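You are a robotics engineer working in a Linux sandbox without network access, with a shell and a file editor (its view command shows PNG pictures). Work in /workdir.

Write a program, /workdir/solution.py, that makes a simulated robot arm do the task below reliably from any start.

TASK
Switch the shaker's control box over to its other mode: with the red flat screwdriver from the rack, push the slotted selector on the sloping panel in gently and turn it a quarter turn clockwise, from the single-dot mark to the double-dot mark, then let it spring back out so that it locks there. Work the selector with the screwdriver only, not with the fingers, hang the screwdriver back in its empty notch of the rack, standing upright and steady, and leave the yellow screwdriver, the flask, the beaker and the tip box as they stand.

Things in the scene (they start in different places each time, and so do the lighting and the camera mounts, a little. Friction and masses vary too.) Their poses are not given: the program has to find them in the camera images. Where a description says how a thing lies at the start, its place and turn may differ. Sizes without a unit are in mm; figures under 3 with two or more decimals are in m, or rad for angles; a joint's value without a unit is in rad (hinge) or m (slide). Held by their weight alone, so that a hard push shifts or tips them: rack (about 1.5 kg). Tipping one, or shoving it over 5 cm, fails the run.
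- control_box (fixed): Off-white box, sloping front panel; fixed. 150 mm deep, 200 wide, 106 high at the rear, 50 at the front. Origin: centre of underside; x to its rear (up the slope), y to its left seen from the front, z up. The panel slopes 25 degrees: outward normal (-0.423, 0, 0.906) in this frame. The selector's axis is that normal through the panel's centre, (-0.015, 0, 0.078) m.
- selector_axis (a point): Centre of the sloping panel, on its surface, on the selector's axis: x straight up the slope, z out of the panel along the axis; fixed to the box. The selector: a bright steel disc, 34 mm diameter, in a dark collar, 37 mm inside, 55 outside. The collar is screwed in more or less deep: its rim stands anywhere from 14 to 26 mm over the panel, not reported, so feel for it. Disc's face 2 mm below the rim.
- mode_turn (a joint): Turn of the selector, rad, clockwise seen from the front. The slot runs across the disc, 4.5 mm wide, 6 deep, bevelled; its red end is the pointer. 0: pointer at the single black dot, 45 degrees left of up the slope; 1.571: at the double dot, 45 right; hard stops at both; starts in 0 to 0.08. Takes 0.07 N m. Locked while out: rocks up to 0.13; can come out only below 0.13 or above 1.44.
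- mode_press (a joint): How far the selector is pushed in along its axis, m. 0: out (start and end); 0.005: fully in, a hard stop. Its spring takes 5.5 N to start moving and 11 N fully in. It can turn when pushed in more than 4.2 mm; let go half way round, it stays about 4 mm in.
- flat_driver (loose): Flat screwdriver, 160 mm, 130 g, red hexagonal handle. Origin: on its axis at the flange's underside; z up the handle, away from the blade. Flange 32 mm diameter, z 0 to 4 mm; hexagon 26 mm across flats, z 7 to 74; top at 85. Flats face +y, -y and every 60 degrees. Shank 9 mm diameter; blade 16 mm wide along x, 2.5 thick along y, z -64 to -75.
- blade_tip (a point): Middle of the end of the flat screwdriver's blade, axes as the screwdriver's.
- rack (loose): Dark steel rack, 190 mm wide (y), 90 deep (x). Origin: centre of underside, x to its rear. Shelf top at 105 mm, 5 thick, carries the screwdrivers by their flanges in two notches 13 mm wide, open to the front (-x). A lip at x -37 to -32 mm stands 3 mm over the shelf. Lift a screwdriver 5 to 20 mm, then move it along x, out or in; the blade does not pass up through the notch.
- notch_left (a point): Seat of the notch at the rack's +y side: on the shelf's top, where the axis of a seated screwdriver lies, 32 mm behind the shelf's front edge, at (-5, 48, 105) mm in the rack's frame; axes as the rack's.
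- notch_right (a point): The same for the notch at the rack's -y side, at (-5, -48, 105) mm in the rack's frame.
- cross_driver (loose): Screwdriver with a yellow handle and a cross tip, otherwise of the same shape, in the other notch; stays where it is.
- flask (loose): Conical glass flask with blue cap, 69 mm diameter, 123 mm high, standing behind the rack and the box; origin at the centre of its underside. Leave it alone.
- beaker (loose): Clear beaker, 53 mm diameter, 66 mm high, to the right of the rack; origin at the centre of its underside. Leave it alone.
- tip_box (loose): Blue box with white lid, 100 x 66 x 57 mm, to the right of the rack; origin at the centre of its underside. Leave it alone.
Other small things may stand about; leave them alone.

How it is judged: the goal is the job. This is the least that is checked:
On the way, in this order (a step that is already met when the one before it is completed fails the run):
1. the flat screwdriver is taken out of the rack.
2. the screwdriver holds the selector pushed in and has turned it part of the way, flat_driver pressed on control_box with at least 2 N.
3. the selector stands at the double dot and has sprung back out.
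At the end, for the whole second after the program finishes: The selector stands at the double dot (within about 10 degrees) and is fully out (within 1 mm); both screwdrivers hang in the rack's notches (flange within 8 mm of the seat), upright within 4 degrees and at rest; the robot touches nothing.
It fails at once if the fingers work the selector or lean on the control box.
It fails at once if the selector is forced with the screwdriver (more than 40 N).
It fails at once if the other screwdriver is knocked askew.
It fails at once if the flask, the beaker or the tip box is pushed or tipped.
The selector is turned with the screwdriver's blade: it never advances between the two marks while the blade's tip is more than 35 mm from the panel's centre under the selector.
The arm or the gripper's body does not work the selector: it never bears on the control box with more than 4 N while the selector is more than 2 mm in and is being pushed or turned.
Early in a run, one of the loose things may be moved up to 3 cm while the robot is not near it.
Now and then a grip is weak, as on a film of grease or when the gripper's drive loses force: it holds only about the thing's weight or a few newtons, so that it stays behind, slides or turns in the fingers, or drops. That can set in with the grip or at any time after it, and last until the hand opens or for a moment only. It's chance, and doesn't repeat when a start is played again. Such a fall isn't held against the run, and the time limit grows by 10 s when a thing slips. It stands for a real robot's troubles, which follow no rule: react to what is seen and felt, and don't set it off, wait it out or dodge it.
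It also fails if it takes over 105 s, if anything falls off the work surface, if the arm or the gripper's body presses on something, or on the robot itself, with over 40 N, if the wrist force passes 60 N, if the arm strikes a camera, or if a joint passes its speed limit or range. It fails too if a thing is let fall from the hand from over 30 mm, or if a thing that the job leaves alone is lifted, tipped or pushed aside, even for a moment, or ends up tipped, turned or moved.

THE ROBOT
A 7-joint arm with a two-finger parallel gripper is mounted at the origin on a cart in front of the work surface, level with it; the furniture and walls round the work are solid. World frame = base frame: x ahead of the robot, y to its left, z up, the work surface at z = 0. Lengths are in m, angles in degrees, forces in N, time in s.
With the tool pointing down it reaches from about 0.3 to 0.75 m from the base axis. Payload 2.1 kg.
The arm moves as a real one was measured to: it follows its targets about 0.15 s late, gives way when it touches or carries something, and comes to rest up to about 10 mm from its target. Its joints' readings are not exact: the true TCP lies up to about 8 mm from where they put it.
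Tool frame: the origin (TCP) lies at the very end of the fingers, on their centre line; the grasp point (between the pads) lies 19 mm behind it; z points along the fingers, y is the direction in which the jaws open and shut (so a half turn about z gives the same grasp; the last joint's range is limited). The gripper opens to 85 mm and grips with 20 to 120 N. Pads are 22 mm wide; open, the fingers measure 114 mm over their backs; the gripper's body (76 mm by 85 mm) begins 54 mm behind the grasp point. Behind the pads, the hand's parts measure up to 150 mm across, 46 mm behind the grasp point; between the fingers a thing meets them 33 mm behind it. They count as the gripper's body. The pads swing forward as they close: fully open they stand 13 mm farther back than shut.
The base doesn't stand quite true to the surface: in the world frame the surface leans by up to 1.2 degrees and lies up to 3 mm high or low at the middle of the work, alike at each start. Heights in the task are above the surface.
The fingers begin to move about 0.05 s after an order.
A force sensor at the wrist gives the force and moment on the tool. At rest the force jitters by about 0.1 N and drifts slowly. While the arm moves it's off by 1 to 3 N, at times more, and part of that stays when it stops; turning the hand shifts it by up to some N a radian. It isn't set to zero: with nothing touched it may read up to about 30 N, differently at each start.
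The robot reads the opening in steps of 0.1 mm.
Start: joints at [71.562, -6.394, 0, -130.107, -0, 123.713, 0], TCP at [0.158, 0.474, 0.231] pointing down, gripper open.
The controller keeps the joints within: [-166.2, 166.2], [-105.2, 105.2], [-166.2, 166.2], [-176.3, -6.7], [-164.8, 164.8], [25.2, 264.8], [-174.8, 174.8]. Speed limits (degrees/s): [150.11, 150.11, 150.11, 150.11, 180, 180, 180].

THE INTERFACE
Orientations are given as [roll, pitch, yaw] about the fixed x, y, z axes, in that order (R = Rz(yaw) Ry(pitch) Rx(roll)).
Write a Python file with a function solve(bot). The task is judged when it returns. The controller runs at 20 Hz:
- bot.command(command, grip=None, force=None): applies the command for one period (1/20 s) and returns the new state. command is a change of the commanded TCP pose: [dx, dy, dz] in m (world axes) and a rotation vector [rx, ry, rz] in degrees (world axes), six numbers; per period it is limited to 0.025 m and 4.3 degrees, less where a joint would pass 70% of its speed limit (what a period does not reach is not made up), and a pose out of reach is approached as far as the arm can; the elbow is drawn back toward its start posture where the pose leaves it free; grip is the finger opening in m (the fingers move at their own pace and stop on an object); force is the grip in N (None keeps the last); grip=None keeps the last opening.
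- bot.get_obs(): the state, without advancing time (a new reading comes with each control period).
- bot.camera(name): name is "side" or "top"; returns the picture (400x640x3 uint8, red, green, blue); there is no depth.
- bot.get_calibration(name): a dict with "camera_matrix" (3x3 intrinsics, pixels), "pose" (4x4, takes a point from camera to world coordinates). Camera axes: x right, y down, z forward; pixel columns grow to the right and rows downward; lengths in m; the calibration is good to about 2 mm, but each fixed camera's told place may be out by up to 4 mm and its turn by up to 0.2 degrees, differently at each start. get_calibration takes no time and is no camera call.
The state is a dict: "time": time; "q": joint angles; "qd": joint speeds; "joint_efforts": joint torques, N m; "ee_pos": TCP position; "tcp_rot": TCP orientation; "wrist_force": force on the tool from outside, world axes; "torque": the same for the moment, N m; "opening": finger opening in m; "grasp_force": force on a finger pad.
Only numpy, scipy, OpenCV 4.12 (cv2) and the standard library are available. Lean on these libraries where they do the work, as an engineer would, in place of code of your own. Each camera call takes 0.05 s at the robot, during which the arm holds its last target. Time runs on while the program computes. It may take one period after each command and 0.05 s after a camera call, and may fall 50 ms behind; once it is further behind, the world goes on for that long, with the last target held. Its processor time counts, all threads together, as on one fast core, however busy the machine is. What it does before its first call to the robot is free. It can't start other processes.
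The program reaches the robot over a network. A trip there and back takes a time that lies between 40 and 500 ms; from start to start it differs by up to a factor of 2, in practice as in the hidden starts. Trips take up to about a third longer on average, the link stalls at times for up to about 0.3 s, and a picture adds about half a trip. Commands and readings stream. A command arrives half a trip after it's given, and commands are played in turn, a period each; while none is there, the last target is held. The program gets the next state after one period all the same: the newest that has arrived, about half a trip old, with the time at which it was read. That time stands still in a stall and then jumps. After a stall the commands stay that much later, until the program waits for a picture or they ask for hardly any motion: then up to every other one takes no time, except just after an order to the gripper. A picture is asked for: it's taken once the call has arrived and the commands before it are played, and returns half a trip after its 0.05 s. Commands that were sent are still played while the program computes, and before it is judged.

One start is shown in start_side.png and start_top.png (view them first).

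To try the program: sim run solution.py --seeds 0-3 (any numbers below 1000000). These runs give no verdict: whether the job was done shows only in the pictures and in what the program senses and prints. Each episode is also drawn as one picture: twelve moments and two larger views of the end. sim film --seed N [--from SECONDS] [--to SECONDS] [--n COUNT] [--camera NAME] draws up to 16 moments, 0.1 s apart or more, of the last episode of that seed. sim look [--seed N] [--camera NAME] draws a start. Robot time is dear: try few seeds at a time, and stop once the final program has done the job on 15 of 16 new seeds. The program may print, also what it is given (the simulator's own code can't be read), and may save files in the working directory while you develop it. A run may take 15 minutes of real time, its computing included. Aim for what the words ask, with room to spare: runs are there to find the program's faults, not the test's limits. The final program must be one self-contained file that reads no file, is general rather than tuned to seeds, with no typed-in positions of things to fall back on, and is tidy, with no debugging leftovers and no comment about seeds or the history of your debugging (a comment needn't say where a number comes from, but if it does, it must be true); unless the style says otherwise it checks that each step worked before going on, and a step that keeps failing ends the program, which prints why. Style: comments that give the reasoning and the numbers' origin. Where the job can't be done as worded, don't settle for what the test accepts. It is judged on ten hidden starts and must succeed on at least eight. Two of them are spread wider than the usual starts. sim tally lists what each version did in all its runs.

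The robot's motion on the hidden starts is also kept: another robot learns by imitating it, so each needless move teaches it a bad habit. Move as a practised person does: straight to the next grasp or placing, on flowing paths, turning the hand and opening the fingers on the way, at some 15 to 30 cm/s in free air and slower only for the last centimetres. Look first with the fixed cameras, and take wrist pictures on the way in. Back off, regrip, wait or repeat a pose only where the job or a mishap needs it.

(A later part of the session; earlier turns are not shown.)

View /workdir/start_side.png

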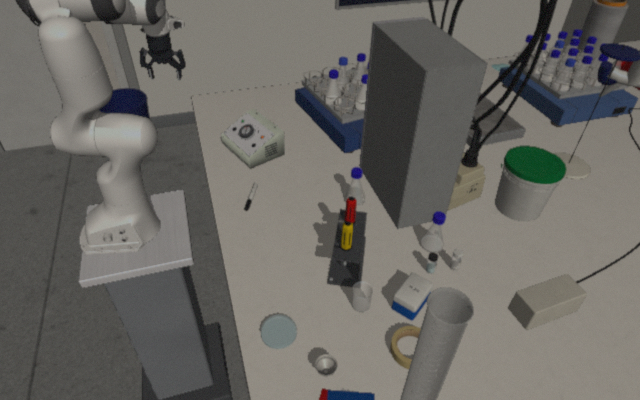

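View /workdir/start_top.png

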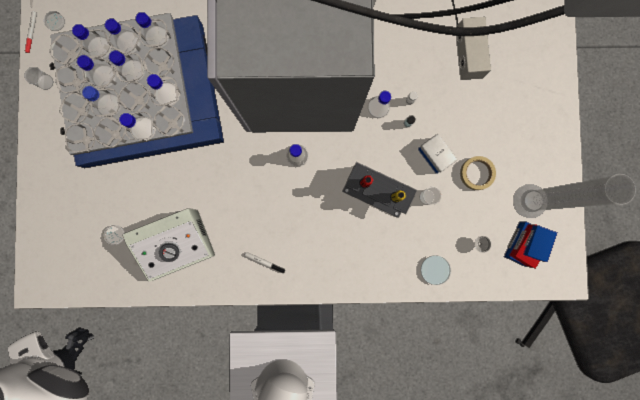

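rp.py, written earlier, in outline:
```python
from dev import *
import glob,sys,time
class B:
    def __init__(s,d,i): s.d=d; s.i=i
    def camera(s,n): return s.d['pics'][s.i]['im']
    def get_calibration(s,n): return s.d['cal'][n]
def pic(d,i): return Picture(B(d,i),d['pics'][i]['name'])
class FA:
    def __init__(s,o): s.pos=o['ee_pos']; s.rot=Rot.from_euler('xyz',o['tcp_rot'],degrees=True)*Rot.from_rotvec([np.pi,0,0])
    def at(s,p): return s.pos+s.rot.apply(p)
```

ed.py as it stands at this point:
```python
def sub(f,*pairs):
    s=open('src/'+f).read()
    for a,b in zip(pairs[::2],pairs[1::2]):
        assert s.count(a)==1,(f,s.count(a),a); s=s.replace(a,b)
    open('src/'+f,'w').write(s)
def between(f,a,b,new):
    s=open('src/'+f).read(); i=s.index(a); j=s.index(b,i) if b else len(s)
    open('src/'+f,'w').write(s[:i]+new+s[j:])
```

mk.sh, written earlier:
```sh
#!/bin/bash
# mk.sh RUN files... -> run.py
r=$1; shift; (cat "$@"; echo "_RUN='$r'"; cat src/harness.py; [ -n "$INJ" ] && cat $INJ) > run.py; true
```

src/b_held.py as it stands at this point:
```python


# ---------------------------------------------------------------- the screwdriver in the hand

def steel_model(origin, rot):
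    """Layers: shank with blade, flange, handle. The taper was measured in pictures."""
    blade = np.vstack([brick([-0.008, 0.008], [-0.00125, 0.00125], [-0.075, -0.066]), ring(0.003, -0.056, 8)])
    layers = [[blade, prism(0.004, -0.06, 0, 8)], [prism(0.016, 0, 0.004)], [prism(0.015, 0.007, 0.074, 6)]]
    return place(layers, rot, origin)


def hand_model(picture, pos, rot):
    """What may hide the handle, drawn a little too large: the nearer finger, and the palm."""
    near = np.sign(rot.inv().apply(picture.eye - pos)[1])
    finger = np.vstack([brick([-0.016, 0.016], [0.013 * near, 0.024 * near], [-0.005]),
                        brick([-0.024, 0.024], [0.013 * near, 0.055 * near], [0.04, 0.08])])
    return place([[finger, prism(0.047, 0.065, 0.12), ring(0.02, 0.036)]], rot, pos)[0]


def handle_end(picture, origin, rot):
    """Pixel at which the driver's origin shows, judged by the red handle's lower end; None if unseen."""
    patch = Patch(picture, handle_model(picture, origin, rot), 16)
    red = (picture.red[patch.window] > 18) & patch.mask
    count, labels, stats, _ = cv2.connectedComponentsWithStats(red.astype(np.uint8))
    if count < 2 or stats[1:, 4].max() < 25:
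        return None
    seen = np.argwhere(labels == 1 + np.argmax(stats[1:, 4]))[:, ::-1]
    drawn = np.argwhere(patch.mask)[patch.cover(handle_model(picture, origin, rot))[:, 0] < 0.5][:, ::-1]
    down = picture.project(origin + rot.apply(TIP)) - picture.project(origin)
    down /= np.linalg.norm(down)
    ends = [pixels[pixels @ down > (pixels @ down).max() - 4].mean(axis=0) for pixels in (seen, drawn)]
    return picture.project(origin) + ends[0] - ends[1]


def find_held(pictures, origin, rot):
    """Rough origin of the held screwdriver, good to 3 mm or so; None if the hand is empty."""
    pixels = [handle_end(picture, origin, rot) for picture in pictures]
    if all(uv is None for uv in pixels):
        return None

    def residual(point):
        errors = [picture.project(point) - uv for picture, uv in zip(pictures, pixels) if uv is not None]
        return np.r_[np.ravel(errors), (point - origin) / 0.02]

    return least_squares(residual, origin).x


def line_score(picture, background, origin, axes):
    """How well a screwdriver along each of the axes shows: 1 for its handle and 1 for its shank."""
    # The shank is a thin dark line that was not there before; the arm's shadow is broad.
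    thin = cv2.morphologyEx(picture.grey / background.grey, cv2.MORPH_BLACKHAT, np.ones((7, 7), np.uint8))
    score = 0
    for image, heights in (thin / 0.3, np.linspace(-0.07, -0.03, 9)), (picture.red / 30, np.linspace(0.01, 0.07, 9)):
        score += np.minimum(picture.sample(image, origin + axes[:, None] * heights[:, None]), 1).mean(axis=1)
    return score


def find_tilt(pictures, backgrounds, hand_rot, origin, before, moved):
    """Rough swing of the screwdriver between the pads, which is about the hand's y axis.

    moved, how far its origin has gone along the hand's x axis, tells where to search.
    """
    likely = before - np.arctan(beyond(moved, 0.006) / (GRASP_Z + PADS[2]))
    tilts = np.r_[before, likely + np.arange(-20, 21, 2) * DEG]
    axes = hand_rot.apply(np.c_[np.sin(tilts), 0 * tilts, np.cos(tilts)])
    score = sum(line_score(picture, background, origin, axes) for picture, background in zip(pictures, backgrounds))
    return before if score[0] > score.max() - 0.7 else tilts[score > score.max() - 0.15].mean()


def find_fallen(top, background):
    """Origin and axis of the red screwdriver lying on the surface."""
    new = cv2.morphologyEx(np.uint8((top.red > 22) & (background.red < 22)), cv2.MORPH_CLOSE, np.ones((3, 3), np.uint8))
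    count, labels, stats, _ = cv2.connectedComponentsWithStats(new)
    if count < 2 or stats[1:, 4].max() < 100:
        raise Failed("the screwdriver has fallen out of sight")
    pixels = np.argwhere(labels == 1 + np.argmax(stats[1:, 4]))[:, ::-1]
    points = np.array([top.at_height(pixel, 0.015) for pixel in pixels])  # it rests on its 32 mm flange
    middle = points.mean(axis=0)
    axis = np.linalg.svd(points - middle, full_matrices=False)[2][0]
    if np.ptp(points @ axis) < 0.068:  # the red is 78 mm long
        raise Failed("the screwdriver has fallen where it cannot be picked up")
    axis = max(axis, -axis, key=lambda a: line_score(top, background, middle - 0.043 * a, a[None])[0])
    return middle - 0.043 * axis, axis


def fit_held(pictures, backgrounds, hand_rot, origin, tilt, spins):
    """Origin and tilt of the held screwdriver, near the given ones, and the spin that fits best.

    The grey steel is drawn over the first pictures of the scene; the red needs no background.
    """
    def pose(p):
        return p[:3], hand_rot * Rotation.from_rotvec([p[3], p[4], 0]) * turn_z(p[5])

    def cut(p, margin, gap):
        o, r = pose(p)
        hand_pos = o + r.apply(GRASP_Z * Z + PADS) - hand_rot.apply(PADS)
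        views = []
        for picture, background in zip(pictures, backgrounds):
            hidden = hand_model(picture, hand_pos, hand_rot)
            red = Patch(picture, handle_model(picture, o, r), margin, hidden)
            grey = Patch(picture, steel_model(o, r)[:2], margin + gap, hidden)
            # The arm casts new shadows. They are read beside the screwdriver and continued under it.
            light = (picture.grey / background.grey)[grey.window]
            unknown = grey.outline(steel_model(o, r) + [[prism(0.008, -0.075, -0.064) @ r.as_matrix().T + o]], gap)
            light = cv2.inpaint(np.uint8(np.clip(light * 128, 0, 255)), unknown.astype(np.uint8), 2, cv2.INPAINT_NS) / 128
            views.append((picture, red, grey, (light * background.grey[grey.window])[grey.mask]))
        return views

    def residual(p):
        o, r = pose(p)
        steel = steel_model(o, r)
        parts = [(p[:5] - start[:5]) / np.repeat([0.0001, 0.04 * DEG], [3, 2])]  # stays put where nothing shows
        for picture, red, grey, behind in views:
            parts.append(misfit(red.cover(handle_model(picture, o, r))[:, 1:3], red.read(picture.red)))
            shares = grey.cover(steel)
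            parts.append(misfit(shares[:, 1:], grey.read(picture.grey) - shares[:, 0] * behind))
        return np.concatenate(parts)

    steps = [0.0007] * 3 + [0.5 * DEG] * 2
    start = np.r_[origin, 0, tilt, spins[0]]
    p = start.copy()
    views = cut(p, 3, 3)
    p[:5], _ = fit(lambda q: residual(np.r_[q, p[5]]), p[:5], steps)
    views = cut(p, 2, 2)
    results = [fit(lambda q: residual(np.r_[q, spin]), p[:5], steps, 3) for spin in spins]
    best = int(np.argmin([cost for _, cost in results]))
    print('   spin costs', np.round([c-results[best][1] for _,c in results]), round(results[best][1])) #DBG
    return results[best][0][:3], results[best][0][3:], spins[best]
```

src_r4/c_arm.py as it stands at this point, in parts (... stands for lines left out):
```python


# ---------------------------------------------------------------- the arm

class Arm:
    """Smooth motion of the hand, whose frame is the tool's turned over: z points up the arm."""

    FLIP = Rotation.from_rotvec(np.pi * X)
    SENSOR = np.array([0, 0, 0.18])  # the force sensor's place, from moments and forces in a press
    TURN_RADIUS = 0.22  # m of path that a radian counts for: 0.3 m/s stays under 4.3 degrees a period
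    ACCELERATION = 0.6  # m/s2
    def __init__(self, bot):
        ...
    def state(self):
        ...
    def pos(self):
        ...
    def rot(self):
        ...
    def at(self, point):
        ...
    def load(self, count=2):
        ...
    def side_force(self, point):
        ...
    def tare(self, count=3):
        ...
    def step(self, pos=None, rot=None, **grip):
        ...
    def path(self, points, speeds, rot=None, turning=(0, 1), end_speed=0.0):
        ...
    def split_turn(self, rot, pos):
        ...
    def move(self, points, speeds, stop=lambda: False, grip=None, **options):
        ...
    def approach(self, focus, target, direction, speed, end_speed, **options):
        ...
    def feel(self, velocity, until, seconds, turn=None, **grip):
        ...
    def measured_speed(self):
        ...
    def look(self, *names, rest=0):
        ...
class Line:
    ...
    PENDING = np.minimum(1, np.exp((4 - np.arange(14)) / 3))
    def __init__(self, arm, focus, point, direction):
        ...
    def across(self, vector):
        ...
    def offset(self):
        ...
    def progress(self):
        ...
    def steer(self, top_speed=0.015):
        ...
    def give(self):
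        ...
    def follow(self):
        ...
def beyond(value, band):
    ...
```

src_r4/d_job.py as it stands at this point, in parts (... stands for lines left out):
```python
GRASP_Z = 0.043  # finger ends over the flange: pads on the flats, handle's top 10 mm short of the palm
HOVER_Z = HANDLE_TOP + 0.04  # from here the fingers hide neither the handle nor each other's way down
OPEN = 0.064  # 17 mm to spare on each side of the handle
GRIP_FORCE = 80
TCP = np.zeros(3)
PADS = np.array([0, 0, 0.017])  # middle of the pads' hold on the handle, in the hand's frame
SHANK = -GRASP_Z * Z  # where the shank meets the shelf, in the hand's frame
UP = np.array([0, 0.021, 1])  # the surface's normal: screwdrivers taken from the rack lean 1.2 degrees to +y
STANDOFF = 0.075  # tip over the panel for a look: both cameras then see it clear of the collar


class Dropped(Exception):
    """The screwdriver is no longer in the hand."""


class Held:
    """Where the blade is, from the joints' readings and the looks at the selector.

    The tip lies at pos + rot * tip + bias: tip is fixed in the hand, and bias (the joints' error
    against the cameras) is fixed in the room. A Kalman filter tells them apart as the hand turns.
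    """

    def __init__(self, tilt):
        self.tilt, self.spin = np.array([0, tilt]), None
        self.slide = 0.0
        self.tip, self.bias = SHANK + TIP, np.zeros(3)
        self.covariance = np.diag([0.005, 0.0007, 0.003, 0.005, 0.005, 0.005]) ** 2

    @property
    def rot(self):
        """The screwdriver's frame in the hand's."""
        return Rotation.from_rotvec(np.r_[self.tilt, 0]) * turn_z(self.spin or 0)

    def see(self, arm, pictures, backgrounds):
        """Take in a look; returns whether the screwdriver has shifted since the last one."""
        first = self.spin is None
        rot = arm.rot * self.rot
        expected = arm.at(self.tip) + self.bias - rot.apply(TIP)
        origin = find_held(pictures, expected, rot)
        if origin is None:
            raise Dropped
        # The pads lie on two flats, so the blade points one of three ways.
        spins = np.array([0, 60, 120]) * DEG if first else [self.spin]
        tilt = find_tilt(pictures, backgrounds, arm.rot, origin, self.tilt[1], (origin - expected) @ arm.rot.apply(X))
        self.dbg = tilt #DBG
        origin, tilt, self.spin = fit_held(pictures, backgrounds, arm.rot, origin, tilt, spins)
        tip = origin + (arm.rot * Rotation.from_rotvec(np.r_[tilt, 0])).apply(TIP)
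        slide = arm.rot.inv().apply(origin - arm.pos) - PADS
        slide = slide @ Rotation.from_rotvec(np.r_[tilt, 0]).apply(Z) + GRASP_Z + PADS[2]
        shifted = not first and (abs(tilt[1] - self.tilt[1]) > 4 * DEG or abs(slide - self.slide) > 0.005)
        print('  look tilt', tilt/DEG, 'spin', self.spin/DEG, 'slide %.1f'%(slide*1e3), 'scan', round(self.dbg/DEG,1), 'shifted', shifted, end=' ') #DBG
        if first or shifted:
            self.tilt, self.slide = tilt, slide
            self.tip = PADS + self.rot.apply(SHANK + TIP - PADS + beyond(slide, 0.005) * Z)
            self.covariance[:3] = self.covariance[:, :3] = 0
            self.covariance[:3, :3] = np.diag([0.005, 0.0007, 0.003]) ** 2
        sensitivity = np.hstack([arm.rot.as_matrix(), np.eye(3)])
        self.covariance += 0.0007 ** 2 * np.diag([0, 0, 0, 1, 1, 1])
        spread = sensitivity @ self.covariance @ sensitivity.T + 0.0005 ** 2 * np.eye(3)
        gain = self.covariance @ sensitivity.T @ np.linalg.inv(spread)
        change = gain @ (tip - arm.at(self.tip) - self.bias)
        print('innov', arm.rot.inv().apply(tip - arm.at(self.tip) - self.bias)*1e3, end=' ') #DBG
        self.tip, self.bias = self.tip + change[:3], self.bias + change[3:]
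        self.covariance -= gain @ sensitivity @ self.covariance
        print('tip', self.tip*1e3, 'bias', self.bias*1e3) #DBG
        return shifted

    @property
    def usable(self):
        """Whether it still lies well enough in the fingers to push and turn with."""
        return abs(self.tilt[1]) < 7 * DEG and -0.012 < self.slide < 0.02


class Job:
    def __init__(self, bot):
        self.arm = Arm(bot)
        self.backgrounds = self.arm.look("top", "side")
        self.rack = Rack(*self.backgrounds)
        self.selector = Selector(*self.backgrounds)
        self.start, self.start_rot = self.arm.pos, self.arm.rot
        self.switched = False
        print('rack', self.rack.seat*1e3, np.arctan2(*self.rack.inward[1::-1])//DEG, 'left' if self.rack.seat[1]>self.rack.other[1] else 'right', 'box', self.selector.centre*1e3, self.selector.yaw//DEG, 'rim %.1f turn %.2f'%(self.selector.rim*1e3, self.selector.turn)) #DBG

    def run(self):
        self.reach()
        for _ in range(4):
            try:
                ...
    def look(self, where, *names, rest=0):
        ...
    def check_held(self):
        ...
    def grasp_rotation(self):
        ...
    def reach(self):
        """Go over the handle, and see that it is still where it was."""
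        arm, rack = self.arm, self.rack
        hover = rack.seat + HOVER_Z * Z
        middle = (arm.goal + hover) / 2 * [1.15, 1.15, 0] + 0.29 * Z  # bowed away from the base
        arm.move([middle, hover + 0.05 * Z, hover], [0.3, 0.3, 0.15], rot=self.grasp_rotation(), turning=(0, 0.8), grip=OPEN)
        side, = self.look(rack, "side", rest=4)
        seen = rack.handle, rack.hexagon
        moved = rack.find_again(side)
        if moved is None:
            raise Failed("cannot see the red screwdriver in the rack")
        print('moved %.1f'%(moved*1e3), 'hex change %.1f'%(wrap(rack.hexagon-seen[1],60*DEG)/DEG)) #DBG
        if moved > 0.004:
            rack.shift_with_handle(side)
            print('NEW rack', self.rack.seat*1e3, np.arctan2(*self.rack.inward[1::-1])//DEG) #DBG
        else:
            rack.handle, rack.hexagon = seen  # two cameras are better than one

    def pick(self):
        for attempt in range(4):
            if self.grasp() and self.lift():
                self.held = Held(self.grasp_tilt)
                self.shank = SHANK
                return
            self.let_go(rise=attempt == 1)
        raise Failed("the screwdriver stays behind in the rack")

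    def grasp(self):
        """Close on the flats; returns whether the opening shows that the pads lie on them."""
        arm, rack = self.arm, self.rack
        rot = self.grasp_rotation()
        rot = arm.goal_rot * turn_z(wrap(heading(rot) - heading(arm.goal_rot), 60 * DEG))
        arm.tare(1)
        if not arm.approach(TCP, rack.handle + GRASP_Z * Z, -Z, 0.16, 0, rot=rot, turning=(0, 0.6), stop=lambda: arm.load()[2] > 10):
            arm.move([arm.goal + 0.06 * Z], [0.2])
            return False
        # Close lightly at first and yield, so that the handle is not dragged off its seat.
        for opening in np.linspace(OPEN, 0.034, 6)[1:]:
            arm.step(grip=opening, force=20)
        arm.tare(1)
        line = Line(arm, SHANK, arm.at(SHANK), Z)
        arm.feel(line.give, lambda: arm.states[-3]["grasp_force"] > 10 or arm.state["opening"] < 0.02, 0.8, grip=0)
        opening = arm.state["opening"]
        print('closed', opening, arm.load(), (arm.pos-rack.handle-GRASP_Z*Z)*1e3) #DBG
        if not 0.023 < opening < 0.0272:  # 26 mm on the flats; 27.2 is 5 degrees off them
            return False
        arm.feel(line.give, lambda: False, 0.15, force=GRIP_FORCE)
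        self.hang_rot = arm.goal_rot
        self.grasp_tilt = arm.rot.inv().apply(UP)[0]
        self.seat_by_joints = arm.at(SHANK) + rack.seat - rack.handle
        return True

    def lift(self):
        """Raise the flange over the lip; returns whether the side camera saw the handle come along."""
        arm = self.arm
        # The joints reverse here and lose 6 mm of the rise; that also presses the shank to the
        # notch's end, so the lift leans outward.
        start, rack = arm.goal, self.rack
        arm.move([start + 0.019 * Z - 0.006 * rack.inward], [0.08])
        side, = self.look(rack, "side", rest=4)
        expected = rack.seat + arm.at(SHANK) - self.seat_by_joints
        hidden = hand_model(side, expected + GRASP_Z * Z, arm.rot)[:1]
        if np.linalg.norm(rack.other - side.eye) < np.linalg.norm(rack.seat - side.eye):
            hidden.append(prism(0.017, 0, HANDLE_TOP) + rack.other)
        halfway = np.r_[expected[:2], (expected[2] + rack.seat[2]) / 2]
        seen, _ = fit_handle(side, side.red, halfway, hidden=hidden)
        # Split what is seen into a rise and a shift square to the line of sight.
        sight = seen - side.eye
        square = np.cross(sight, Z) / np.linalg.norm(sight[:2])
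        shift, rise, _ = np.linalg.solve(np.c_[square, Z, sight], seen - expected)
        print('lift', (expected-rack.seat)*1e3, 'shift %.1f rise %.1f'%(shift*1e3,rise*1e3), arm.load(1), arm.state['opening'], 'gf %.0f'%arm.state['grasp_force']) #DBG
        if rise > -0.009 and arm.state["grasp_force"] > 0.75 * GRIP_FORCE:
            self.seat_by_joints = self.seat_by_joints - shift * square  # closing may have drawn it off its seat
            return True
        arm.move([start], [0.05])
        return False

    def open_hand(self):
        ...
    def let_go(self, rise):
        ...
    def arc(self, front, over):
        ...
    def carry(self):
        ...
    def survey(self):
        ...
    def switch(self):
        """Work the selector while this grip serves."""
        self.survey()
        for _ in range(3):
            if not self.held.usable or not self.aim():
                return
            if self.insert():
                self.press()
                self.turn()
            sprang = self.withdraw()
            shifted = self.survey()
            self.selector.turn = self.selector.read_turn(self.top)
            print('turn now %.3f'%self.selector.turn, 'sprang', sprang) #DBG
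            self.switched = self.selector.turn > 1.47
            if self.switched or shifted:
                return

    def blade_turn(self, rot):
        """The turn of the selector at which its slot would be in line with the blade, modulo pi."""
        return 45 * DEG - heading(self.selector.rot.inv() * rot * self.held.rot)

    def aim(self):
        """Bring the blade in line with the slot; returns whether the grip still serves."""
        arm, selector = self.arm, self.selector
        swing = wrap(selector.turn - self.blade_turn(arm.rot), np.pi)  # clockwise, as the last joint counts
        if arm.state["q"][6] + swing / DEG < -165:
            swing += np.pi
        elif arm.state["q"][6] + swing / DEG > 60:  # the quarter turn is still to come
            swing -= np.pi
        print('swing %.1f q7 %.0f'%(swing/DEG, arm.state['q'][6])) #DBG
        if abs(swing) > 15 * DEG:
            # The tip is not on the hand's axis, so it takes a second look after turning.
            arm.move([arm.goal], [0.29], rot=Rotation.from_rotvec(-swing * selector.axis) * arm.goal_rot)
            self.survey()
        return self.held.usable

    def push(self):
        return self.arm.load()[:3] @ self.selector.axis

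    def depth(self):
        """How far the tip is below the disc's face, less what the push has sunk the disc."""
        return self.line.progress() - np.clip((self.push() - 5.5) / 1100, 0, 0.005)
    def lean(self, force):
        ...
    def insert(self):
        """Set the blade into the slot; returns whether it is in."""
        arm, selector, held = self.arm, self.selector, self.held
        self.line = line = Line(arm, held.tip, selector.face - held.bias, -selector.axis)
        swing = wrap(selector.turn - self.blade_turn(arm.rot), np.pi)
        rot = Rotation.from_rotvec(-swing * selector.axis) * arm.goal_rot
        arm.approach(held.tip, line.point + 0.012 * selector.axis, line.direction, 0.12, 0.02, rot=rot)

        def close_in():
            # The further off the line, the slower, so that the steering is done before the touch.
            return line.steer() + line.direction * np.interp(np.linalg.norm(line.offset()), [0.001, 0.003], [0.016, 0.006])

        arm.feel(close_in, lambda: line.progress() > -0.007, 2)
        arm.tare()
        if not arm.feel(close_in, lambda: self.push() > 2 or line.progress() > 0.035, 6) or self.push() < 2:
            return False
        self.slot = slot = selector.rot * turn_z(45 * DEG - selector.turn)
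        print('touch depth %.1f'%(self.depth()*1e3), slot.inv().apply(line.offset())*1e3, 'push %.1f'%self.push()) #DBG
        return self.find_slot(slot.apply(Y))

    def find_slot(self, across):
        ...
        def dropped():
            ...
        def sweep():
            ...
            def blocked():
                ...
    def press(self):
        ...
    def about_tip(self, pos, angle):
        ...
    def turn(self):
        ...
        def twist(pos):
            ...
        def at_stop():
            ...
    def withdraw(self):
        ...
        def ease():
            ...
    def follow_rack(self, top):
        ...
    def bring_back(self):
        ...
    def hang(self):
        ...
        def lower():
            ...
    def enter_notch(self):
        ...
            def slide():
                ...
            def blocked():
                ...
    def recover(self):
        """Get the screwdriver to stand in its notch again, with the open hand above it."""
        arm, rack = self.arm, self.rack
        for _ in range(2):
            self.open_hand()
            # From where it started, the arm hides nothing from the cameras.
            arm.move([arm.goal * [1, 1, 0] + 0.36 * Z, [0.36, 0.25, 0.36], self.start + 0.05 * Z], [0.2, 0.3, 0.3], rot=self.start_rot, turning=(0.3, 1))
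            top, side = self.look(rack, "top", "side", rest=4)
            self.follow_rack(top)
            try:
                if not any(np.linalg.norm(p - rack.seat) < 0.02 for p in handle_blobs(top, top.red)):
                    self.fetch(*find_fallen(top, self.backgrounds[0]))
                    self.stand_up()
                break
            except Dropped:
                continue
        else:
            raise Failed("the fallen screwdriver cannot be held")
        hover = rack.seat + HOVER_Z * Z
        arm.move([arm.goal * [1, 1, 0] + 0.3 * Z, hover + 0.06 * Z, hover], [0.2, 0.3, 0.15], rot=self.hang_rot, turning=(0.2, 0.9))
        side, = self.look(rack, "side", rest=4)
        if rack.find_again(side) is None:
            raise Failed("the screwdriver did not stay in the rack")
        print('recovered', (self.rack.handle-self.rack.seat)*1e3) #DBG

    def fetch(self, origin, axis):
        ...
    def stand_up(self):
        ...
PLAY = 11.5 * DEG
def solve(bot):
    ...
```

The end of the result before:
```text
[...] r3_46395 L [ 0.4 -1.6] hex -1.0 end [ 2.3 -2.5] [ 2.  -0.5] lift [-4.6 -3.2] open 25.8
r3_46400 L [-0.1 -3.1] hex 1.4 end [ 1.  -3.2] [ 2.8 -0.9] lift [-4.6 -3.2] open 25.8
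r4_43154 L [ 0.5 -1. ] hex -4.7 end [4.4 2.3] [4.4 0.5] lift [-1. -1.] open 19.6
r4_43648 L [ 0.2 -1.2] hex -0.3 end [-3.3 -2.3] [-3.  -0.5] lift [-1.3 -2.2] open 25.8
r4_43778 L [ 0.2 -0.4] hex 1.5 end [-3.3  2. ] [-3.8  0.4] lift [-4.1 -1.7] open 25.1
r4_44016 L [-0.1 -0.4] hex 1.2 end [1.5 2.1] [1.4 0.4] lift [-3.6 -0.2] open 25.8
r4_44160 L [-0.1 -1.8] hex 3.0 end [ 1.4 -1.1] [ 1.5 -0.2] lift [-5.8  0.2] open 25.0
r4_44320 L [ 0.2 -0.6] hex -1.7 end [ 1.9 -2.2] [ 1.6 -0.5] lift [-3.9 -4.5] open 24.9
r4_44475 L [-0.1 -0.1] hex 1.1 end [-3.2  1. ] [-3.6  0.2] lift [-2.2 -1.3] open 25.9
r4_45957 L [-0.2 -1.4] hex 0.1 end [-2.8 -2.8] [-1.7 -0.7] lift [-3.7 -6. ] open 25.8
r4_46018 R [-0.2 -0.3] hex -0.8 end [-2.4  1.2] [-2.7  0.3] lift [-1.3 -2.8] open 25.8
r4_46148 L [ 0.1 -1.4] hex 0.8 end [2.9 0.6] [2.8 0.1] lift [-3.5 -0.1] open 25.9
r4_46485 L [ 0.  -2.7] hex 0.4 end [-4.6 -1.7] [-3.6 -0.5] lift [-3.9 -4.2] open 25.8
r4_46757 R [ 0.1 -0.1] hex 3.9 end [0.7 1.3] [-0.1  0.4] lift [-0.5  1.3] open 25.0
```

```bash
cd /workdir; cat > t9.py <<'EOF'
from rp import *
np.set_printoptions(precision=1,suppress=True,linewidth=200)
d=pickle.load(open('data/r4_43154.pkl','rb')); top,side=pic(d,0),pic(d,1); r=Rack(top,side)
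for l in d['log']:
    if l['tag'] in('grasp','lift') and l['opening']<0.034:
        a=FA(l); W=np.r_[l['wrist_force'],l['torque']]-l['zero']; lever=a.rot.apply(SHANK-np.array([0,0,.18])); sf=np.cross(W[3:],lever)/(lever@lever)
        print('%.2f'%l['time'],l['tag'],'%.1f'%(l['opening']*1e3),'%.0f'%l['grasp_force'],a.rot.inv().apply(r.seat-a.at(SHANK))*1e3,a.rot.inv().apply(sf))
EOF
python3 t9.py | awk 'NR%2' | head -60
```

```text
5.42 grasp 28.2 1 [-8.8  1.6 -0.1] [ 0.2 -1.1  0. ]
5.50 grasp 25.5 20 [-8.8  2.4 -0.7] [ 0.1 -0.4 -0. ]
5.61 grasp 25.5 20 [-8.8  2.1 -0.7] [ 0.1 -0.1 -0. ]
5.72 grasp 25.5 20 [-8.9  1.9 -0.8] [ 0.  -0.1  0. ]
5.78 lift 24.1 78 [-8.9  1.9 -0.9] [ 0.   0.4 -0. ]
5.90 lift 24.1 78 [-9.   1.8 -1. ] [ 0.1 -0.2  0. ]
6.01 lift 24.1 78 [-9.   1.8 -1.2] [ 0.1 -0.1  0. ]
6.10 lift 24.1 78 [-9.   1.9 -1.4] [ 0.1 -0.2  0. ]
6.21 lift 24.1 78 [-8.8  2.1 -1.9] [ 0.1 -0.   0. ]
6.31 lift 24.1 78 [-8.9  3.8 -4.7] [ 0. -0.  0.]
6.72 lift 24.1 78 [ -8.6   5.1 -14.8] [ 0.1  0.  -0. ]
6.83 lift 24.1 78 [ -8.6   5.2 -14.8] [ 0.1  0.1 -0. ]
6.94 lift 24.1 78 [ -8.6   5.1 -14.8] [0.1 0.1 0. ]
7.04 lift 24.1 78 [ -8.6   4.7 -14.5] [ 0. -0.  0.]
7.12 lift 24.1 78 [ -8.9   3.2 -13.5] [ 0.1  0.  -0. ]
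8.96 grasp 29.4 0 [-9.2  1.  -1. ] [-0.   0.3  0. ]
9.07 grasp 25.4 20 [-9.2  1.  -1.1] [-0.2 -0.2 -0. ]
9.16 grasp 25.4 20 [-9.2  1.  -1.1] [-0.1 -0.2 -0. ]
9.28 grasp 25.4 20 [-9.2  1.  -1.1] [-0.  -0.3  0. ]
9.38 lift 25.4 20 [-9.2  0.9 -1.1] [-0.1 -0.4 -0. ]
9.47 lift 25.1 26 [-9.2  0.9 -1.1] [-0.1 -0.4  0. ]
9.57 lift 25.1 26 [-9.2  0.9 -1.1] [-0.1 -0.4  0. ]
9.68 lift 25.1 26 [-9.2  0.9 -1.2] [-0.1 -0.3 -0. ]
9.77 lift 25.1 26 [-9.1  0.9 -1.2] [-0.  -0.2  0. ]
9.88 lift 25.1 26 [-9.1  1.5 -2.4] [ 0.1  0.  -0. ]
10.31 lift 0.0 0 [ -9.3   4.1 -16.6] [ 0.6 -0.   0. ]
10.40 lift 0.0 0 [ -9.6   3.8 -16.3] [ 0.5  0.1 -0. ]
10.50 lift 0.0 0 [ -9.7   3.7 -16.3] [0.5 0.1 0. ]
10.60 lift 0.0 0 [ -9.7   3.5 -16.1] [0.7 0.1 0. ]
10.70 lift 0.0 0 [-10.1   2.4 -15.3] [ 0.7 -0.1 -0. ]
14.17 grasp 30.6 0 [-10.4   1.3   0.8] [0.  0.2 0. ]
14.26 grasp 17.0 1 [-10.4   1.3   0.8] [ 0.4 -0.2  0. ]
16.01 grasp 25.7 0 [-5.5  5.9 -3.3] [0.7 1.1 0. ]
```

```bash
cd /workdir; cat > t10.py <<'EOF'
from rp import *
np.set_printoptions(precision=1,suppress=True,linewidth=200)
for f in sorted(glob.glob('data/r[234]_*.pkl')):
    d=pickle.load(open(f,'rb')); top,side=pic(d,0),pic(d,1); r=Rack(top,side); s=Selector(top,side)
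    I=[i for i,p in enumerate(d['pics']) if i>1 and p['name']=='top' and p['tag'] in('switch','aim')]
    if not I: continue
    g=FA([l for l in d['log'] if l['tag']=='grasp'][-1]); gt=g.rot.inv().apply(UP)[0]; h=Held(gt)
    for i in I:
        T,S=pic(d,i),pic(d,i+1); S.shift=s.shifts['side']; T.shift=s.shifts['top']; a=FA(d['pics'][i+1]['obs']); h.see(a,[T,S],[top,side])
    o=h.tip-h.rot.apply(SHANK+TIP-PADS)
    print(f[5:-4],'pads',o*1e3,'joint off',g.rot.inv().apply(r.seat-g.at(SHANK))*1e3,'bias',h.bias*1e3,'head %.0f'%(heading(g.rot)/DEG),[l['opening'] for l in d['log'] if l['tag']=='carry'][5]*1e3)
EOF
OMP_NUM_THREADS=1 python3 t10.py
```

```text
r2_44652 pads [-2.  -0.3 17.1] joint off [ 0.9  1.3 -4.4] bias [-0.8 -2.  -1.4] head 61 25.004
r2_45989 pads [-5.5 -3.2 20.6] joint off [-0.   0.8 -0.5] bias [-6.8  1.3  2.7] head 95 25.536
r2_46203 pads [ 1.9  0.1 19.7] joint off [ 1.3  1.6 -1. ] bias [-2.8 -6.3  0.4] head 59 25.004
r2_46215 pads [-4.2 -1.3 18.5] joint off [ 0.3  1.2 -0.7] bias [-6.5  0.9  1.2] head 59 25.004
r3_43393 pads [-7.6 -1.5 21.1] joint off [-1.5 -2.7 -0.4] bias [-2.7 -1.3  1.4] head 72 24.871000000000002
r3_43654 pads [-0.8 -0.7 19.1] joint off [-1.2 -5.  -0.4] bias [-4.6 -5.7  1. ] head 66 25.004
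r3_43757 pads [-1.4 -1.1 18.8] joint off [ 0.7  1.  -0.7] bias [-6.6 -1.   2.3] head 47 25.004
r3_43975 pads [ 0.2 -1.  21.4] joint off [0.5 0.3 1.1] bias [-7.5 -6.1 -0.2] head 80 25.004
r3_44623 pads [-3.8 -1.6 19. ] joint off [ -2.6 -11.    1.3] bias [-3.2 -6.7  1.8] head 106 25.004
r3_45001 pads [-0.1 -1.9 18.2] joint off [ 1.7  2.5 -1.3] bias [-5.7 -0.3 -0.2] head 46 25.137000000000004
r3_46395 pads [-1.8 -0.9 18.1] joint off [ 1.5  0.1 -1.6] bias [-6.9 -2.7 -0.5] head 95 25.004
r3_46400 pads [-0.7 -0.4 18. ] joint off [ 1.6  1.9 -1.5] bias [-4.6 -4.4  0.2] head 51 25.004
r4_43648 pads [-0.8 -1.2 18. ] joint off [ 1.   1.2 -0.8] bias [-6.2 -3.7 -0.6] head 89 25.004
r4_43778 pads [ 0.2 -0.8 18.1] joint off [ 0.9  3.1 -1.7] bias [-8.8  2.1  0.6] head 50 25.137000000000004
r4_44016 pads [-2.2 -2.3 17.8] joint off [0.8 2.4 0. ] bias [-7.1  0.7 -4.1] head 48 25.004
r4_44160 pads [-8.  -0.5 18.1] joint off [ 2.   1.2 -2.1] bias [-3.1  5.3 -0.4] head 49 25.004
r4_44320 pads [-6.4 -2.4 18.4] joint off [-0.3 -1.6 -1.5] bias [-6.4 -1.  -0.3] head 109 24.871000000000002
r4_44475 pads [ 0.4 -1.2 19.8] joint off [ 0.6  2.3 -0.5] bias [-5.3 -6.8  1.9] head 45 25.004
r4_45957 pads [-5.1 -0.7 19.1] joint off [ 2.3  1.1 -1. ] bias [-9.5 -0.1 -1.3] head 88 25.004
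r4_46018 pads [-5.6 -1.2 20.6] joint off [ 0.9  1.  -1.4] bias [-5.7  0.5  0.5] head 87 25.004
r4_46148 pads [-0.5 -1.5 18.3] joint off [ 1.2  2.7 -1.6] bias [-4.1 -0.8 -2. ] head 47 25.004
r4_46485 pads [-6.3  0.2 13.6] joint off [ 0.8  1.3 -3.8] bias [-4.  -0.8 -2.5] head 66 25.004
r4_46757 pads [ 1.5  0.3 19.7] joint off [-1.2  1.  -0.7] bias [-4.4 -5.1  1.6] head 48 25.004
```

```bash
cd /workdir; cat > t11.py <<'EOF'
from rp import *
import rp
np.set_printoptions(precision=0,suppress=True,linewidth=200)
s2=src[src.index('def fit_held'):src.index('# ---------------------------------------------------------------- the arm')].replace("print('   spin costs', np.round([c-results[best][1] for _,c in results]), round(results[best][1]))","print(np.round([c-results[best][1] for _,c in results]),end=' ')").replace("for spin in spins]\n    best = int(np.argmin([cost for _, cost in results]))","for spin in np.array([0,60,120])*DEG]\n    best = int(np.argmin([cost for _, cost in results])); spins=np.array([0,60,120])*DEG")
exec(s2,rp.__dict__)
for f in sorted(glob.glob('data/r[234]_*.pkl')):
    d=pickle.load(open(f,'rb')); top,side=pic(d,0),pic(d,1); r=Rack(top,side); s=Selector(top,side)
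    I=[i for i,p in enumerate(d['pics']) if i>1 and p['name']=='top' and p['tag'] in('switch','aim')]
    if not I: continue
    g=FA([l for l in d['log'] if l['tag']=='grasp'][-1]); gt=g.rot.inv().apply(UP)[0]; h=Held(gt); print(f[5:-4],end=' ')
    for i in I:
        T,S=pic(d,i),pic(d,i+1); S.shift=s.shifts['side']; T.shift=s.shifts['top']; a=FA(d['pics'][i+1]['obs']); h.see(a,[T,S],[top,side])
    print()
EOF
OMP_NUM_THREADS=1 python3 t11.py
```

```text
r2_44652 [5447.    0. 4629.] [4104.    0. 2927.] [2604.    0. 3087.] 
r2_45989 [    0.  9838. 12207.] [    0. 10437.  7372.] [    0. 11046. 10369.] 
r2_46203 [3827. 5953.    0.] [2114. 2694.    0.] 
r2_46215 [2738. 5046.    0.] [1306. 3439.    0.] 
r3_43393 [4523.    0. 3830.] [2881.    0. 1259.] [2450.    0. 1847.] 
r3_43654 [7935.    0. 6630.] [ 8444.     0. 10534.] [2961.    0. 4043.] 
r3_43757 [12623.     0.  3640.] [ 5372.     0. 10784.] [4316.    0. 4982.] 
r3_43975 [3947.    0. 2154.] [4582.    0. 4441.] [1872.    0. 2238.] 
r3_44623 [6891. 3750.    0.] [4728. 5627.    0.] 
r3_45001 [8460. 2749.    0.] [5284. 3364.    0.] 
r3_46395 [7878.    0. 5723.] [ 9761.     0. 10357.] [3541.    0. 3237.] 
r3_46400 [9352. 6970.    0.] [5813. 4371.    0.] 
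r4_43648 [7894. 4499.    0.] [4898. 2287.    0.] 
r4_43778 [3718.    0. 2983.] [3806.    0. 1440.] [4353.    0. 2829.] 
r4_44016 [    0. 10849.  9953.] [   0. 8012. 6068.] [   0. 5042. 3541.] 
r4_44160 [3115.  985.    0.] [8629. 6419.    0.] 
r4_44320 [9658.    0. 3951.] [6313.    0. 5502.] [3477.    0. 3651.] 
r4_44475 [9250. 5808.    0.] [10418. 12859.     0.] 
r4_45957 [4118. 4749.    0.] [2111. 2036.    0.] 
r4_46018 [1864. 4419.    0.] [4730. 5014.    0.] 
r4_46148 [    0. 10536. 10529.] [   0. 4558. 3308.] [   0. 4461. 2554.] 
r4_46485 [2954.    0. 4112.] [7476.    0. 7047.] [6870.    0. 3868.] 
r4_46757 [3853. 4874.    0.] [ 454. 2681.    0.]
```

```bash
cd /workdir; cat > e2.py <<'EOF'
from ed import *
sub('b_held.py','''    results = [fit(lambda q: residual(np.r_[q, spin]), p[:5], steps, 3) for spin in spins]
    best = int(np.argmin([cost for _, cost in results]))
    print('   spin costs', np.round([c-results[best][1] for _,c in results]), round(results[best][1])) #DBG
    return results[best][0][:3], results[best][0][3:], spins[best]''','''    poses, costs = zip(*(fit(lambda q: residual(np.r_[q, spin]), p[:5], steps, 3) for spin in spins))
    return poses, np.array(costs)''',
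'"""Origin and tilt of the held screwdriver, near the given ones, and the spin that fits best.','"""For each spin, the origin and tilt (near the given ones) that fit best, and the misfit left.')
between('d_job.py','class Held:','class Job:','''class Held:
    """Where the blade is, from the joints' readings and the looks at the selector.

    The tip lies at pos + rot * tip + bias: tip is fixed in the hand, and bias (the joints' error
    against the cameras) is fixed in the room. A Kalman filter tells them apart as the hand turns.
    """

    SPINS = np.array([0, 60, 120]) * DEG  # the pads lie on two flats, so the blade points one of three ways

    def __init__(self, tilt):
        self.misfits = np.zeros(3)  # of each spin, summed over the looks
        self.tilt, self.slide = np.array([0, tilt]), 0.0
        self.tip, self.bias = SHANK + TIP, np.zeros(3)
        self.covariance = np.diag([0.005, 0.0007, 0.003, 0.005, 0.005, 0.005]) ** 2
        self.seen = False

    @property
    def rot(self):
        """The screwdriver's frame in the hand's."""
        return Rotation.from_rotvec(np.r_[self.tilt, 0]) * turn_z(self.SPINS[np.argmin(self.misfits)])

    def measure(self, arm, pictures, backgrounds):
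        """The screwdriver's origin in the room, and its tilt in the hand."""
        rot = arm.rot * self.rot
        expected = arm.at(self.tip) + self.bias - rot.apply(TIP)
        origin = find_held(pictures, expected, rot)
        if origin is None:
            raise Dropped
        tilt = find_tilt(pictures, backgrounds, arm.rot, origin, self.tilt[1], (origin - expected) @ arm.rot.apply(X))
        self.dbg = tilt #DBG
        # A wrong spin usually misfits by 2000 or more; one that is that far behind is not tried again.
        rivals = np.flatnonzero(self.misfits < self.misfits.min() + 2000)
        poses, costs = fit_held(pictures, backgrounds, arm.rot, origin, tilt, self.SPINS[rivals])
        self.misfits[rivals] += costs - costs.min()
        pose = poses[np.argmin(self.misfits[rivals])]
        return pose[:3], pose[3:]

    def see(self, arm, pictures, backgrounds):
        """Take in a look; returns whether the screwdriver has shifted since the last one."""
        origin, tilt = self.measure(arm, pictures, backgrounds)
        lean = Rotation.from_rotvec(np.r_[tilt, 0])
        slide = (arm.rot * lean).inv().apply(origin - arm.at(PADS))[2] - (SHANK - PADS)[2]
        shifted = self.seen and (abs(tilt[1] - self.tilt[1]) > 4 * DEG or abs(slide - self.slide) > 0.005)
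        print('  look tilt', tilt/DEG, 'spin', self.misfits.round(), 'slide %.1f'%(slide*1e3), 'scan', round(self.dbg/DEG,1), 'shifted', shifted, end=' ') #DBG
        if shifted or not self.seen:  # start afresh; a slide under 5 mm may as well be the joints' error
            self.tilt, self.slide, self.seen = tilt, slide, True
            self.tip = PADS + lean.apply(SHANK + TIP - PADS + beyond(slide, 0.005) * Z)
            self.covariance[:3] = self.covariance[:, :3] = 0
            self.covariance[:3, :3] = np.diag([0.005, 0.0007, 0.003]) ** 2
        surprise = origin + (arm.rot * lean).apply(TIP) - arm.at(self.tip) - self.bias
        sensitivity = np.hstack([arm.rot.as_matrix(), np.eye(3)])
        self.covariance += 0.0007 ** 2 * np.diag([0, 0, 0, 1, 1, 1])
        spread = sensitivity @ self.covariance @ sensitivity.T + 0.0005 ** 2 * np.eye(3)
        gain = self.covariance @ sensitivity.T @ np.linalg.inv(spread)
        self.tip, self.bias = self.tip + gain[:3] @ surprise, self.bias + gain[3:] @ surprise
        self.covariance -= gain @ sensitivity @ self.covariance
        print('innov', arm.rot.inv().apply(surprise)*1e3, 'tip', self.tip*1e3, 'bias', self.bias*1e3) #DBG
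        return shifted

    @property
    def usable(self):
        """Whether it still lies well enough in the fingers to push and turn with."""
        return abs(self.tilt[1]) < 7 * DEG and -0.012 < self.slide < 0.02


''')
between('d_job.py','    def aim(self):','    def push(self):','''    def swing(self):
        """The clockwise turn of the hand, as the last joint counts, that lines the blade up with the slot."""
        swing = wrap(self.selector.turn - self.blade_turn(self.arm.rot), np.pi)
        last_joint = self.arm.state["q"][6] + swing / DEG
        # Its range ends at 175 degrees, and the quarter turn with the blade's play is still to come.
        return swing + np.pi * (int(last_joint < -165) - int(last_joint > 60))

    def aim(self):
        """Bring the blade in line with the slot; returns whether the grip still serves."""
        for _ in range(2):
            print('swing %.1f q7 %.0f'%(self.swing()/DEG, self.arm.state['q'][6])) #DBG
            if self.held.usable and abs(self.swing()) > 15 * DEG:
                # The tip is not on the hand's axis, so it takes another look after turning.
                self.arm.move([self.arm.goal], [0.29], rot=self.square_on(self.swing()))
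                self.survey()
        return self.held.usable

''')
sub('d_job.py','''        swing = wrap(selector.turn - self.blade_turn(arm.rot), np.pi)
        arm.approach(held.tip, line.point + 0.012 * selector.axis, line.direction, 0.12, 0.02, rot=self.square_on(swing))''',
'''        rot = self.square_on(self.swing())
        arm.approach(held.tip, line.point + 0.012 * selector.axis, line.direction, 0.12, 0.02, rot=rot)''',
'if not self.held.usable or not self.aim():','if not self.aim():',
'''        for attempt in range(4):
            if self.grasp() and self.lift():''','''        # A second miss may mean that the pads catch the handle with their edges only.
        for attempt, aside in enumerate([0, 0, -0.006, 0.006, 0]):
            if self.grasp(aside) and self.lift():''',
'def grasp(self):','def grasp(self, aside):',
'''        if not arm.approach(TCP, rack.handle + GRASP_Z * Z, -Z, 0.16, 0, rot=rot, turning=(0, 0.6), stop=lambda: arm.load()[2] > 10):''',
'''        target = rack.handle + GRASP_Z * Z + aside * rot.apply(X) - HAND_ERROR
        if not arm.approach(TCP, target, -Z, 0.16, 0, rot=rot, turning=(0, 0.6), stop=lambda: arm.load()[2] > 10):''',
'''        if rise > -0.009 and arm.state["grasp_force"] > 0.75 * GRIP_FORCE:''','''        firm = arm.state["grasp_force"] > 0.75 * GRIP_FORCE and arm.state["opening"] > 0.0245  # 25 mm on whole flats
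        if rise > -0.009 and firm:''',
'''STANDOFF = 0.075''','''HAND_ERROR = np.array([-0.003, 0.003, 0])  # true hand less its readings at the rack, the mean of pictured grips
STANDOFF = 0.075''',
'hover = rack.seat + HOVER_Z * Z\n        middle','hover = rack.seat + HOVER_Z * Z - HAND_ERROR\n        middle')
EOF
python3 e2.py
cat > inj_aim.py <<'EOF'
import random
_face=Selector.face.fget
_sg=[None]
def _f(s):
    if _sg[0] is None: _sg[0]=1 if int(s.centre[0]*1e5)%2 else -1; print('INJ aim',_sg[0])
    return _face(s)+(s.rot*turn_z(45*DEG-s.turn)).apply(Y)*0.0045*_sg[0]
Selector.face=property(_f)
EOF
INJ=inj_aim.py ./mk.sh r5 src/a_base.py src/b_held.py src/c_arm.py src/d_job.py; sim run run.py --seeds 24-26
```

```text
seed 24: ran (37.31 s, 0.47 s of it while the program computed)
  peaks (forces smoothed over 0.04 s; joint_speed as a share of its limit): {'wrist_N': 23.37, 'joint_speed': 0.45}
  printed:
    rack [ 417.34 -294.57  103.57] -11.0 right box [503.2   86.44  71.98] 11.0 rim 16.4 turn 0.05
    moved 2.0 hex change 1.0
    closed 0.025802000000000002 [-0.56 -0.2   2.18  0.01  0.16 -0.  ] [ 3.57 -4.85  0.64]
    lift [ 2.15 -0.55 15.32] shift 0.1 rise -6.2 [-0.76 -0.58 -0.54  0.    0.24 -0.01] 0.025004000000000002 gf 78
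      look tilt [0.23 1.81] spin [9133.    0. 5903.] slide 7.9 scan 1.5 shifted False innov [3.01 5.35 4.93] tip [  -2.69    0.62 -113.77] bias [-6.28 -1.26  1.18]
    swing 123.7 q7 -121
      look tilt [-0.53  2.45] spin [9133.    0. 5903.] slide 6.6 scan 1.8 shifted False innov [-7.13  1.46 -0.92] tip [  -6.57   -0.08 -113.7 ] bias [-8.61  1.49 -0.44]
    swing -0.1 q7 -10
    INJ aim 1
    touch depth 0.0 [ 0.07 -0.07  0.  ] push 3.8
      sweep 0.0035 depth 3.5 [ 1.31 -2.86  0.  ] [-0.26 -2.34 -0.07] 0.026343197745228863
    pressed 9.6 depth 10.5 [ 1.84 -6.88  0.  ] [-0.99 -0.39 -0.45]
    turned left -0.4 depth 11.2 push 16.2 [0.01 0.01 0.02 0.01 0.02 0.09 0.08 0.09 0.08 0.06 0.05 0.05 0.05 0.05 0.04]
    followed 4.7
      look tilt [-1.3   0.72] spin [9133.    0. 5903.] slide 5.8 scan -5.9 shifted False innov [ 0.08 -2.84 -1.16] tip [  -6.2    -0.59 -113.74] bias [-9.86  2.15 -1.83]
    turn now 1.606 sprang True
    in 0.0 h 15.0 prog -5.9 [-0.14 -0.8  -0.1 ] 0.0 [-0.19  0.09  0.  ]
    down -0.48572872782023935 [ 6.22 -0.63  0.  ] [-0.51  0.37  3.08  0.12  0.08  0.  ]
    let go [ 2.18 -0.97  0.  ]
    DONE
    qmin [ -29.  -50.  -51. -165.  -22.  110. -133.] qmax [  72.    5.   29. -128.   36.  167.   96.]
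    key 46074
seed 25: ran (39.19 s, 0.45 s of it while the program computed)
  peaks (forces smoothed over 0.04 s; joint_speed as a share of its limit): {'wrist_N': 18.74, 'joint_speed': 0.47}
  printed:
    rack [ 493.21 -199.81  110.02] 22.0 right box [391.27 203.57  78.47] -11.0 rim 24.7 turn 0.00
    moved 0.4 hex change 1.2
    closed 0.025935 [-0.99  0.06  2.26 -0.09  0.09  0.  ] [ 4.88 -4.41  1.19]
    lift [ 3.03 -1.21 15.69] shift 0.5 rise -4.0 [-0.74  0.08 -0.05 -0.06  0.06  0.  ] 0.025004000000000002 gf 79
      look tilt [ 2.18 -0.14] spin [   0. 5418. 6535.] slide 2.9 scan 1.2 shifted False innov [-5.04  1.63  2.97] tip [  -2.15    5.16 -117.13] bias [-2.18 -2.47  1.68]
    swing 60.4 q7 -60
      look tilt [0.04 3.39] spin [   0. 5418. 6535.] slide 2.8 scan 6.9 shifted False innov [-6.31 -6.09  0.15] tip [  -0.25    2.37 -116.78] bias [-6.16 -8.56  0.22]
    swing 0.3 q7 -4
    INJ aim 1
    touch depth 1.3 [ 0.81 -0.53 -0.  ] push 3.9
      sweep 0.0035 depth 0.9 [ 3.9   2.98 -0.  ] [-0.08 -0.54  0.  ] 3.038420211784224
      sweep -0.0035 depth 3.1 [-1.47 -3.6  -0.  ] [ 0.01 -0.05 -0.  ] -0.16197333421675184
      sweep 0.007 depth 4.2 [-3.25 -4.26 -0.  ] [-0.15 -0.09  0.  ] -0.22127719992398262
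    pressed 10.0 depth 12.1 [ -5.41 -11.62   0.  ] [-2.49 -0.18 -1.09]
    turned left -0.3 depth 12.5 push 14.9 [-0.01 -0.01  0.    0.02  0.03  0.09  0.12  0.12  0.13  0.15  0.16  0.17  0.18  0.19  0.19  0.2 ]
    followed 5.2
      look tilt [-1.96  0.08] spin [   0. 5418. 6535.] slide 2.1 scan -0.1 shifted False innov [-3.28 -1.9  -0.96] tip [  -1.04    1.38 -116.59] bias [-7.13 -7.06 -1.32]
    turn now 1.603 sprang True
    in 0.0 h 14.5 prog -3.9 [ 0.49 -1.21 -0.32] 0.0 [-0.31 -0.05  0.  ]
    down -2.6774299448239782 [4.24 2.8  0.  ] [-1.72  0.93  6.86  0.36  0.46  0.01]
    let go [0.48 0.65 0.  ]
    DONE
    WEAK from 6.1 to 6.6 min 12.8 median 13.7
    qmin [ -15.  -61.  -57. -165.  -27.  107. -120.] qmax [  72.    7.   40. -123.   16.  151.  116.]
    key 44361
seed 26: ran (36.19 s, 0.5 s of it while the program computed)
  peaks (forces smoothed over 0.04 s; joint_speed as a share of its limit): {'wrist_N': 21.29, 'joint_speed': 0.35}
  printed:
    rack [ 415.19 -236.18  106.09] -14.0 left box [540.91 130.18  74.58] -4.0 rim 21.3 turn 0.02
    moved 0.4 hex change 1.0
    closed 0.025669 [ 0.93 -0.51 -0.08 -0.03 -0.13  0.01] [ 3.68 -5.19  0.84]
    lift [ 3.91 -1.82 15.25] shift -1.8 rise -4.5 [ 0.36 -0.13 -0.7   0.01  0.03  0.01] 0.025004000000000002 gf 79
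      look tilt [-0.04  0.98] spin [8299.    0. 2403.] slide 5.0 scan 0.7 shifted False innov [1.86 6.47 4.92] tip [  -1.39    0.03 -116.71] bias [-7.26 -0.26  0.78]
    swing -58.4 q7 -81
      look tilt [-0.45  0.77] spin [8299.    0. 2403.] slide 5.6 scan 1.0 shifted False innov [-0.71 -1.16  0.56] tip [  -2.71    0.05 -116.68] bias [-7.56  1.07  1.03]
    swing -1.5 q7 -128
    INJ aim -1
    touch depth 0.3 [-0.39 -0.64  0.  ] push 4.1
      sweep 0.0035 depth 0.9 [2.7  2.55 0.  ] [ 0.31  0.43 -0.  ] 3.868651531438543
      sweep -0.0035 depth 3.6 [-3.74  5.82  0.  ] [ 0.18 -1.26 -0.01] 0.07753295071811789
    pressed 9.5 depth 10.7 [-5.38  8.53  0.  ] [-2.18  0.12 -0.98]
    turned left -0.2 depth 11.8 push 11.5 [-0.    0.   -0.01 -0.    0.02  0.06  0.11  0.12  0.14  0.14  0.16  0.18  0.21  0.22  0.23  0.24]
    followed 4.9
      look tilt [0.32 2.19] spin [8299.    0. 2403.] slide 2.5 scan 1.0 shifted False innov [ 0.4   2.39 -2.87] tip [  -3.43    0.61 -116.47] bias [-7.39  2.5  -1.5 ]
    turn now 1.531 sprang True
    in 0.0 h 15.9 prog -6.0 [-0.1  -0.43  0.06] 0.0 [-0.22  0.11  0.  ]
    down 0.07000642513298183 [ 8.27 -2.48  0.  ] [-0.05 -0.1   3.52  0.05  0.05  0.  ]
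    let go [ 4.35 -1.49  0.  ]
    DONE
    qmin [ -25.  -41.  -45. -157.  -23.  111. -129.] qmax [  72.   -0.   22. -130.    5.  164.    0.]
    key 44196
seed 24 drawn, picture: /workdir/pics/film_53_24.png
seed 25 drawn, picture: /workdir/pics/film_53_25.png
seed 26 drawn, picture: /workdir/pics/film_53_26.png
3 run
```

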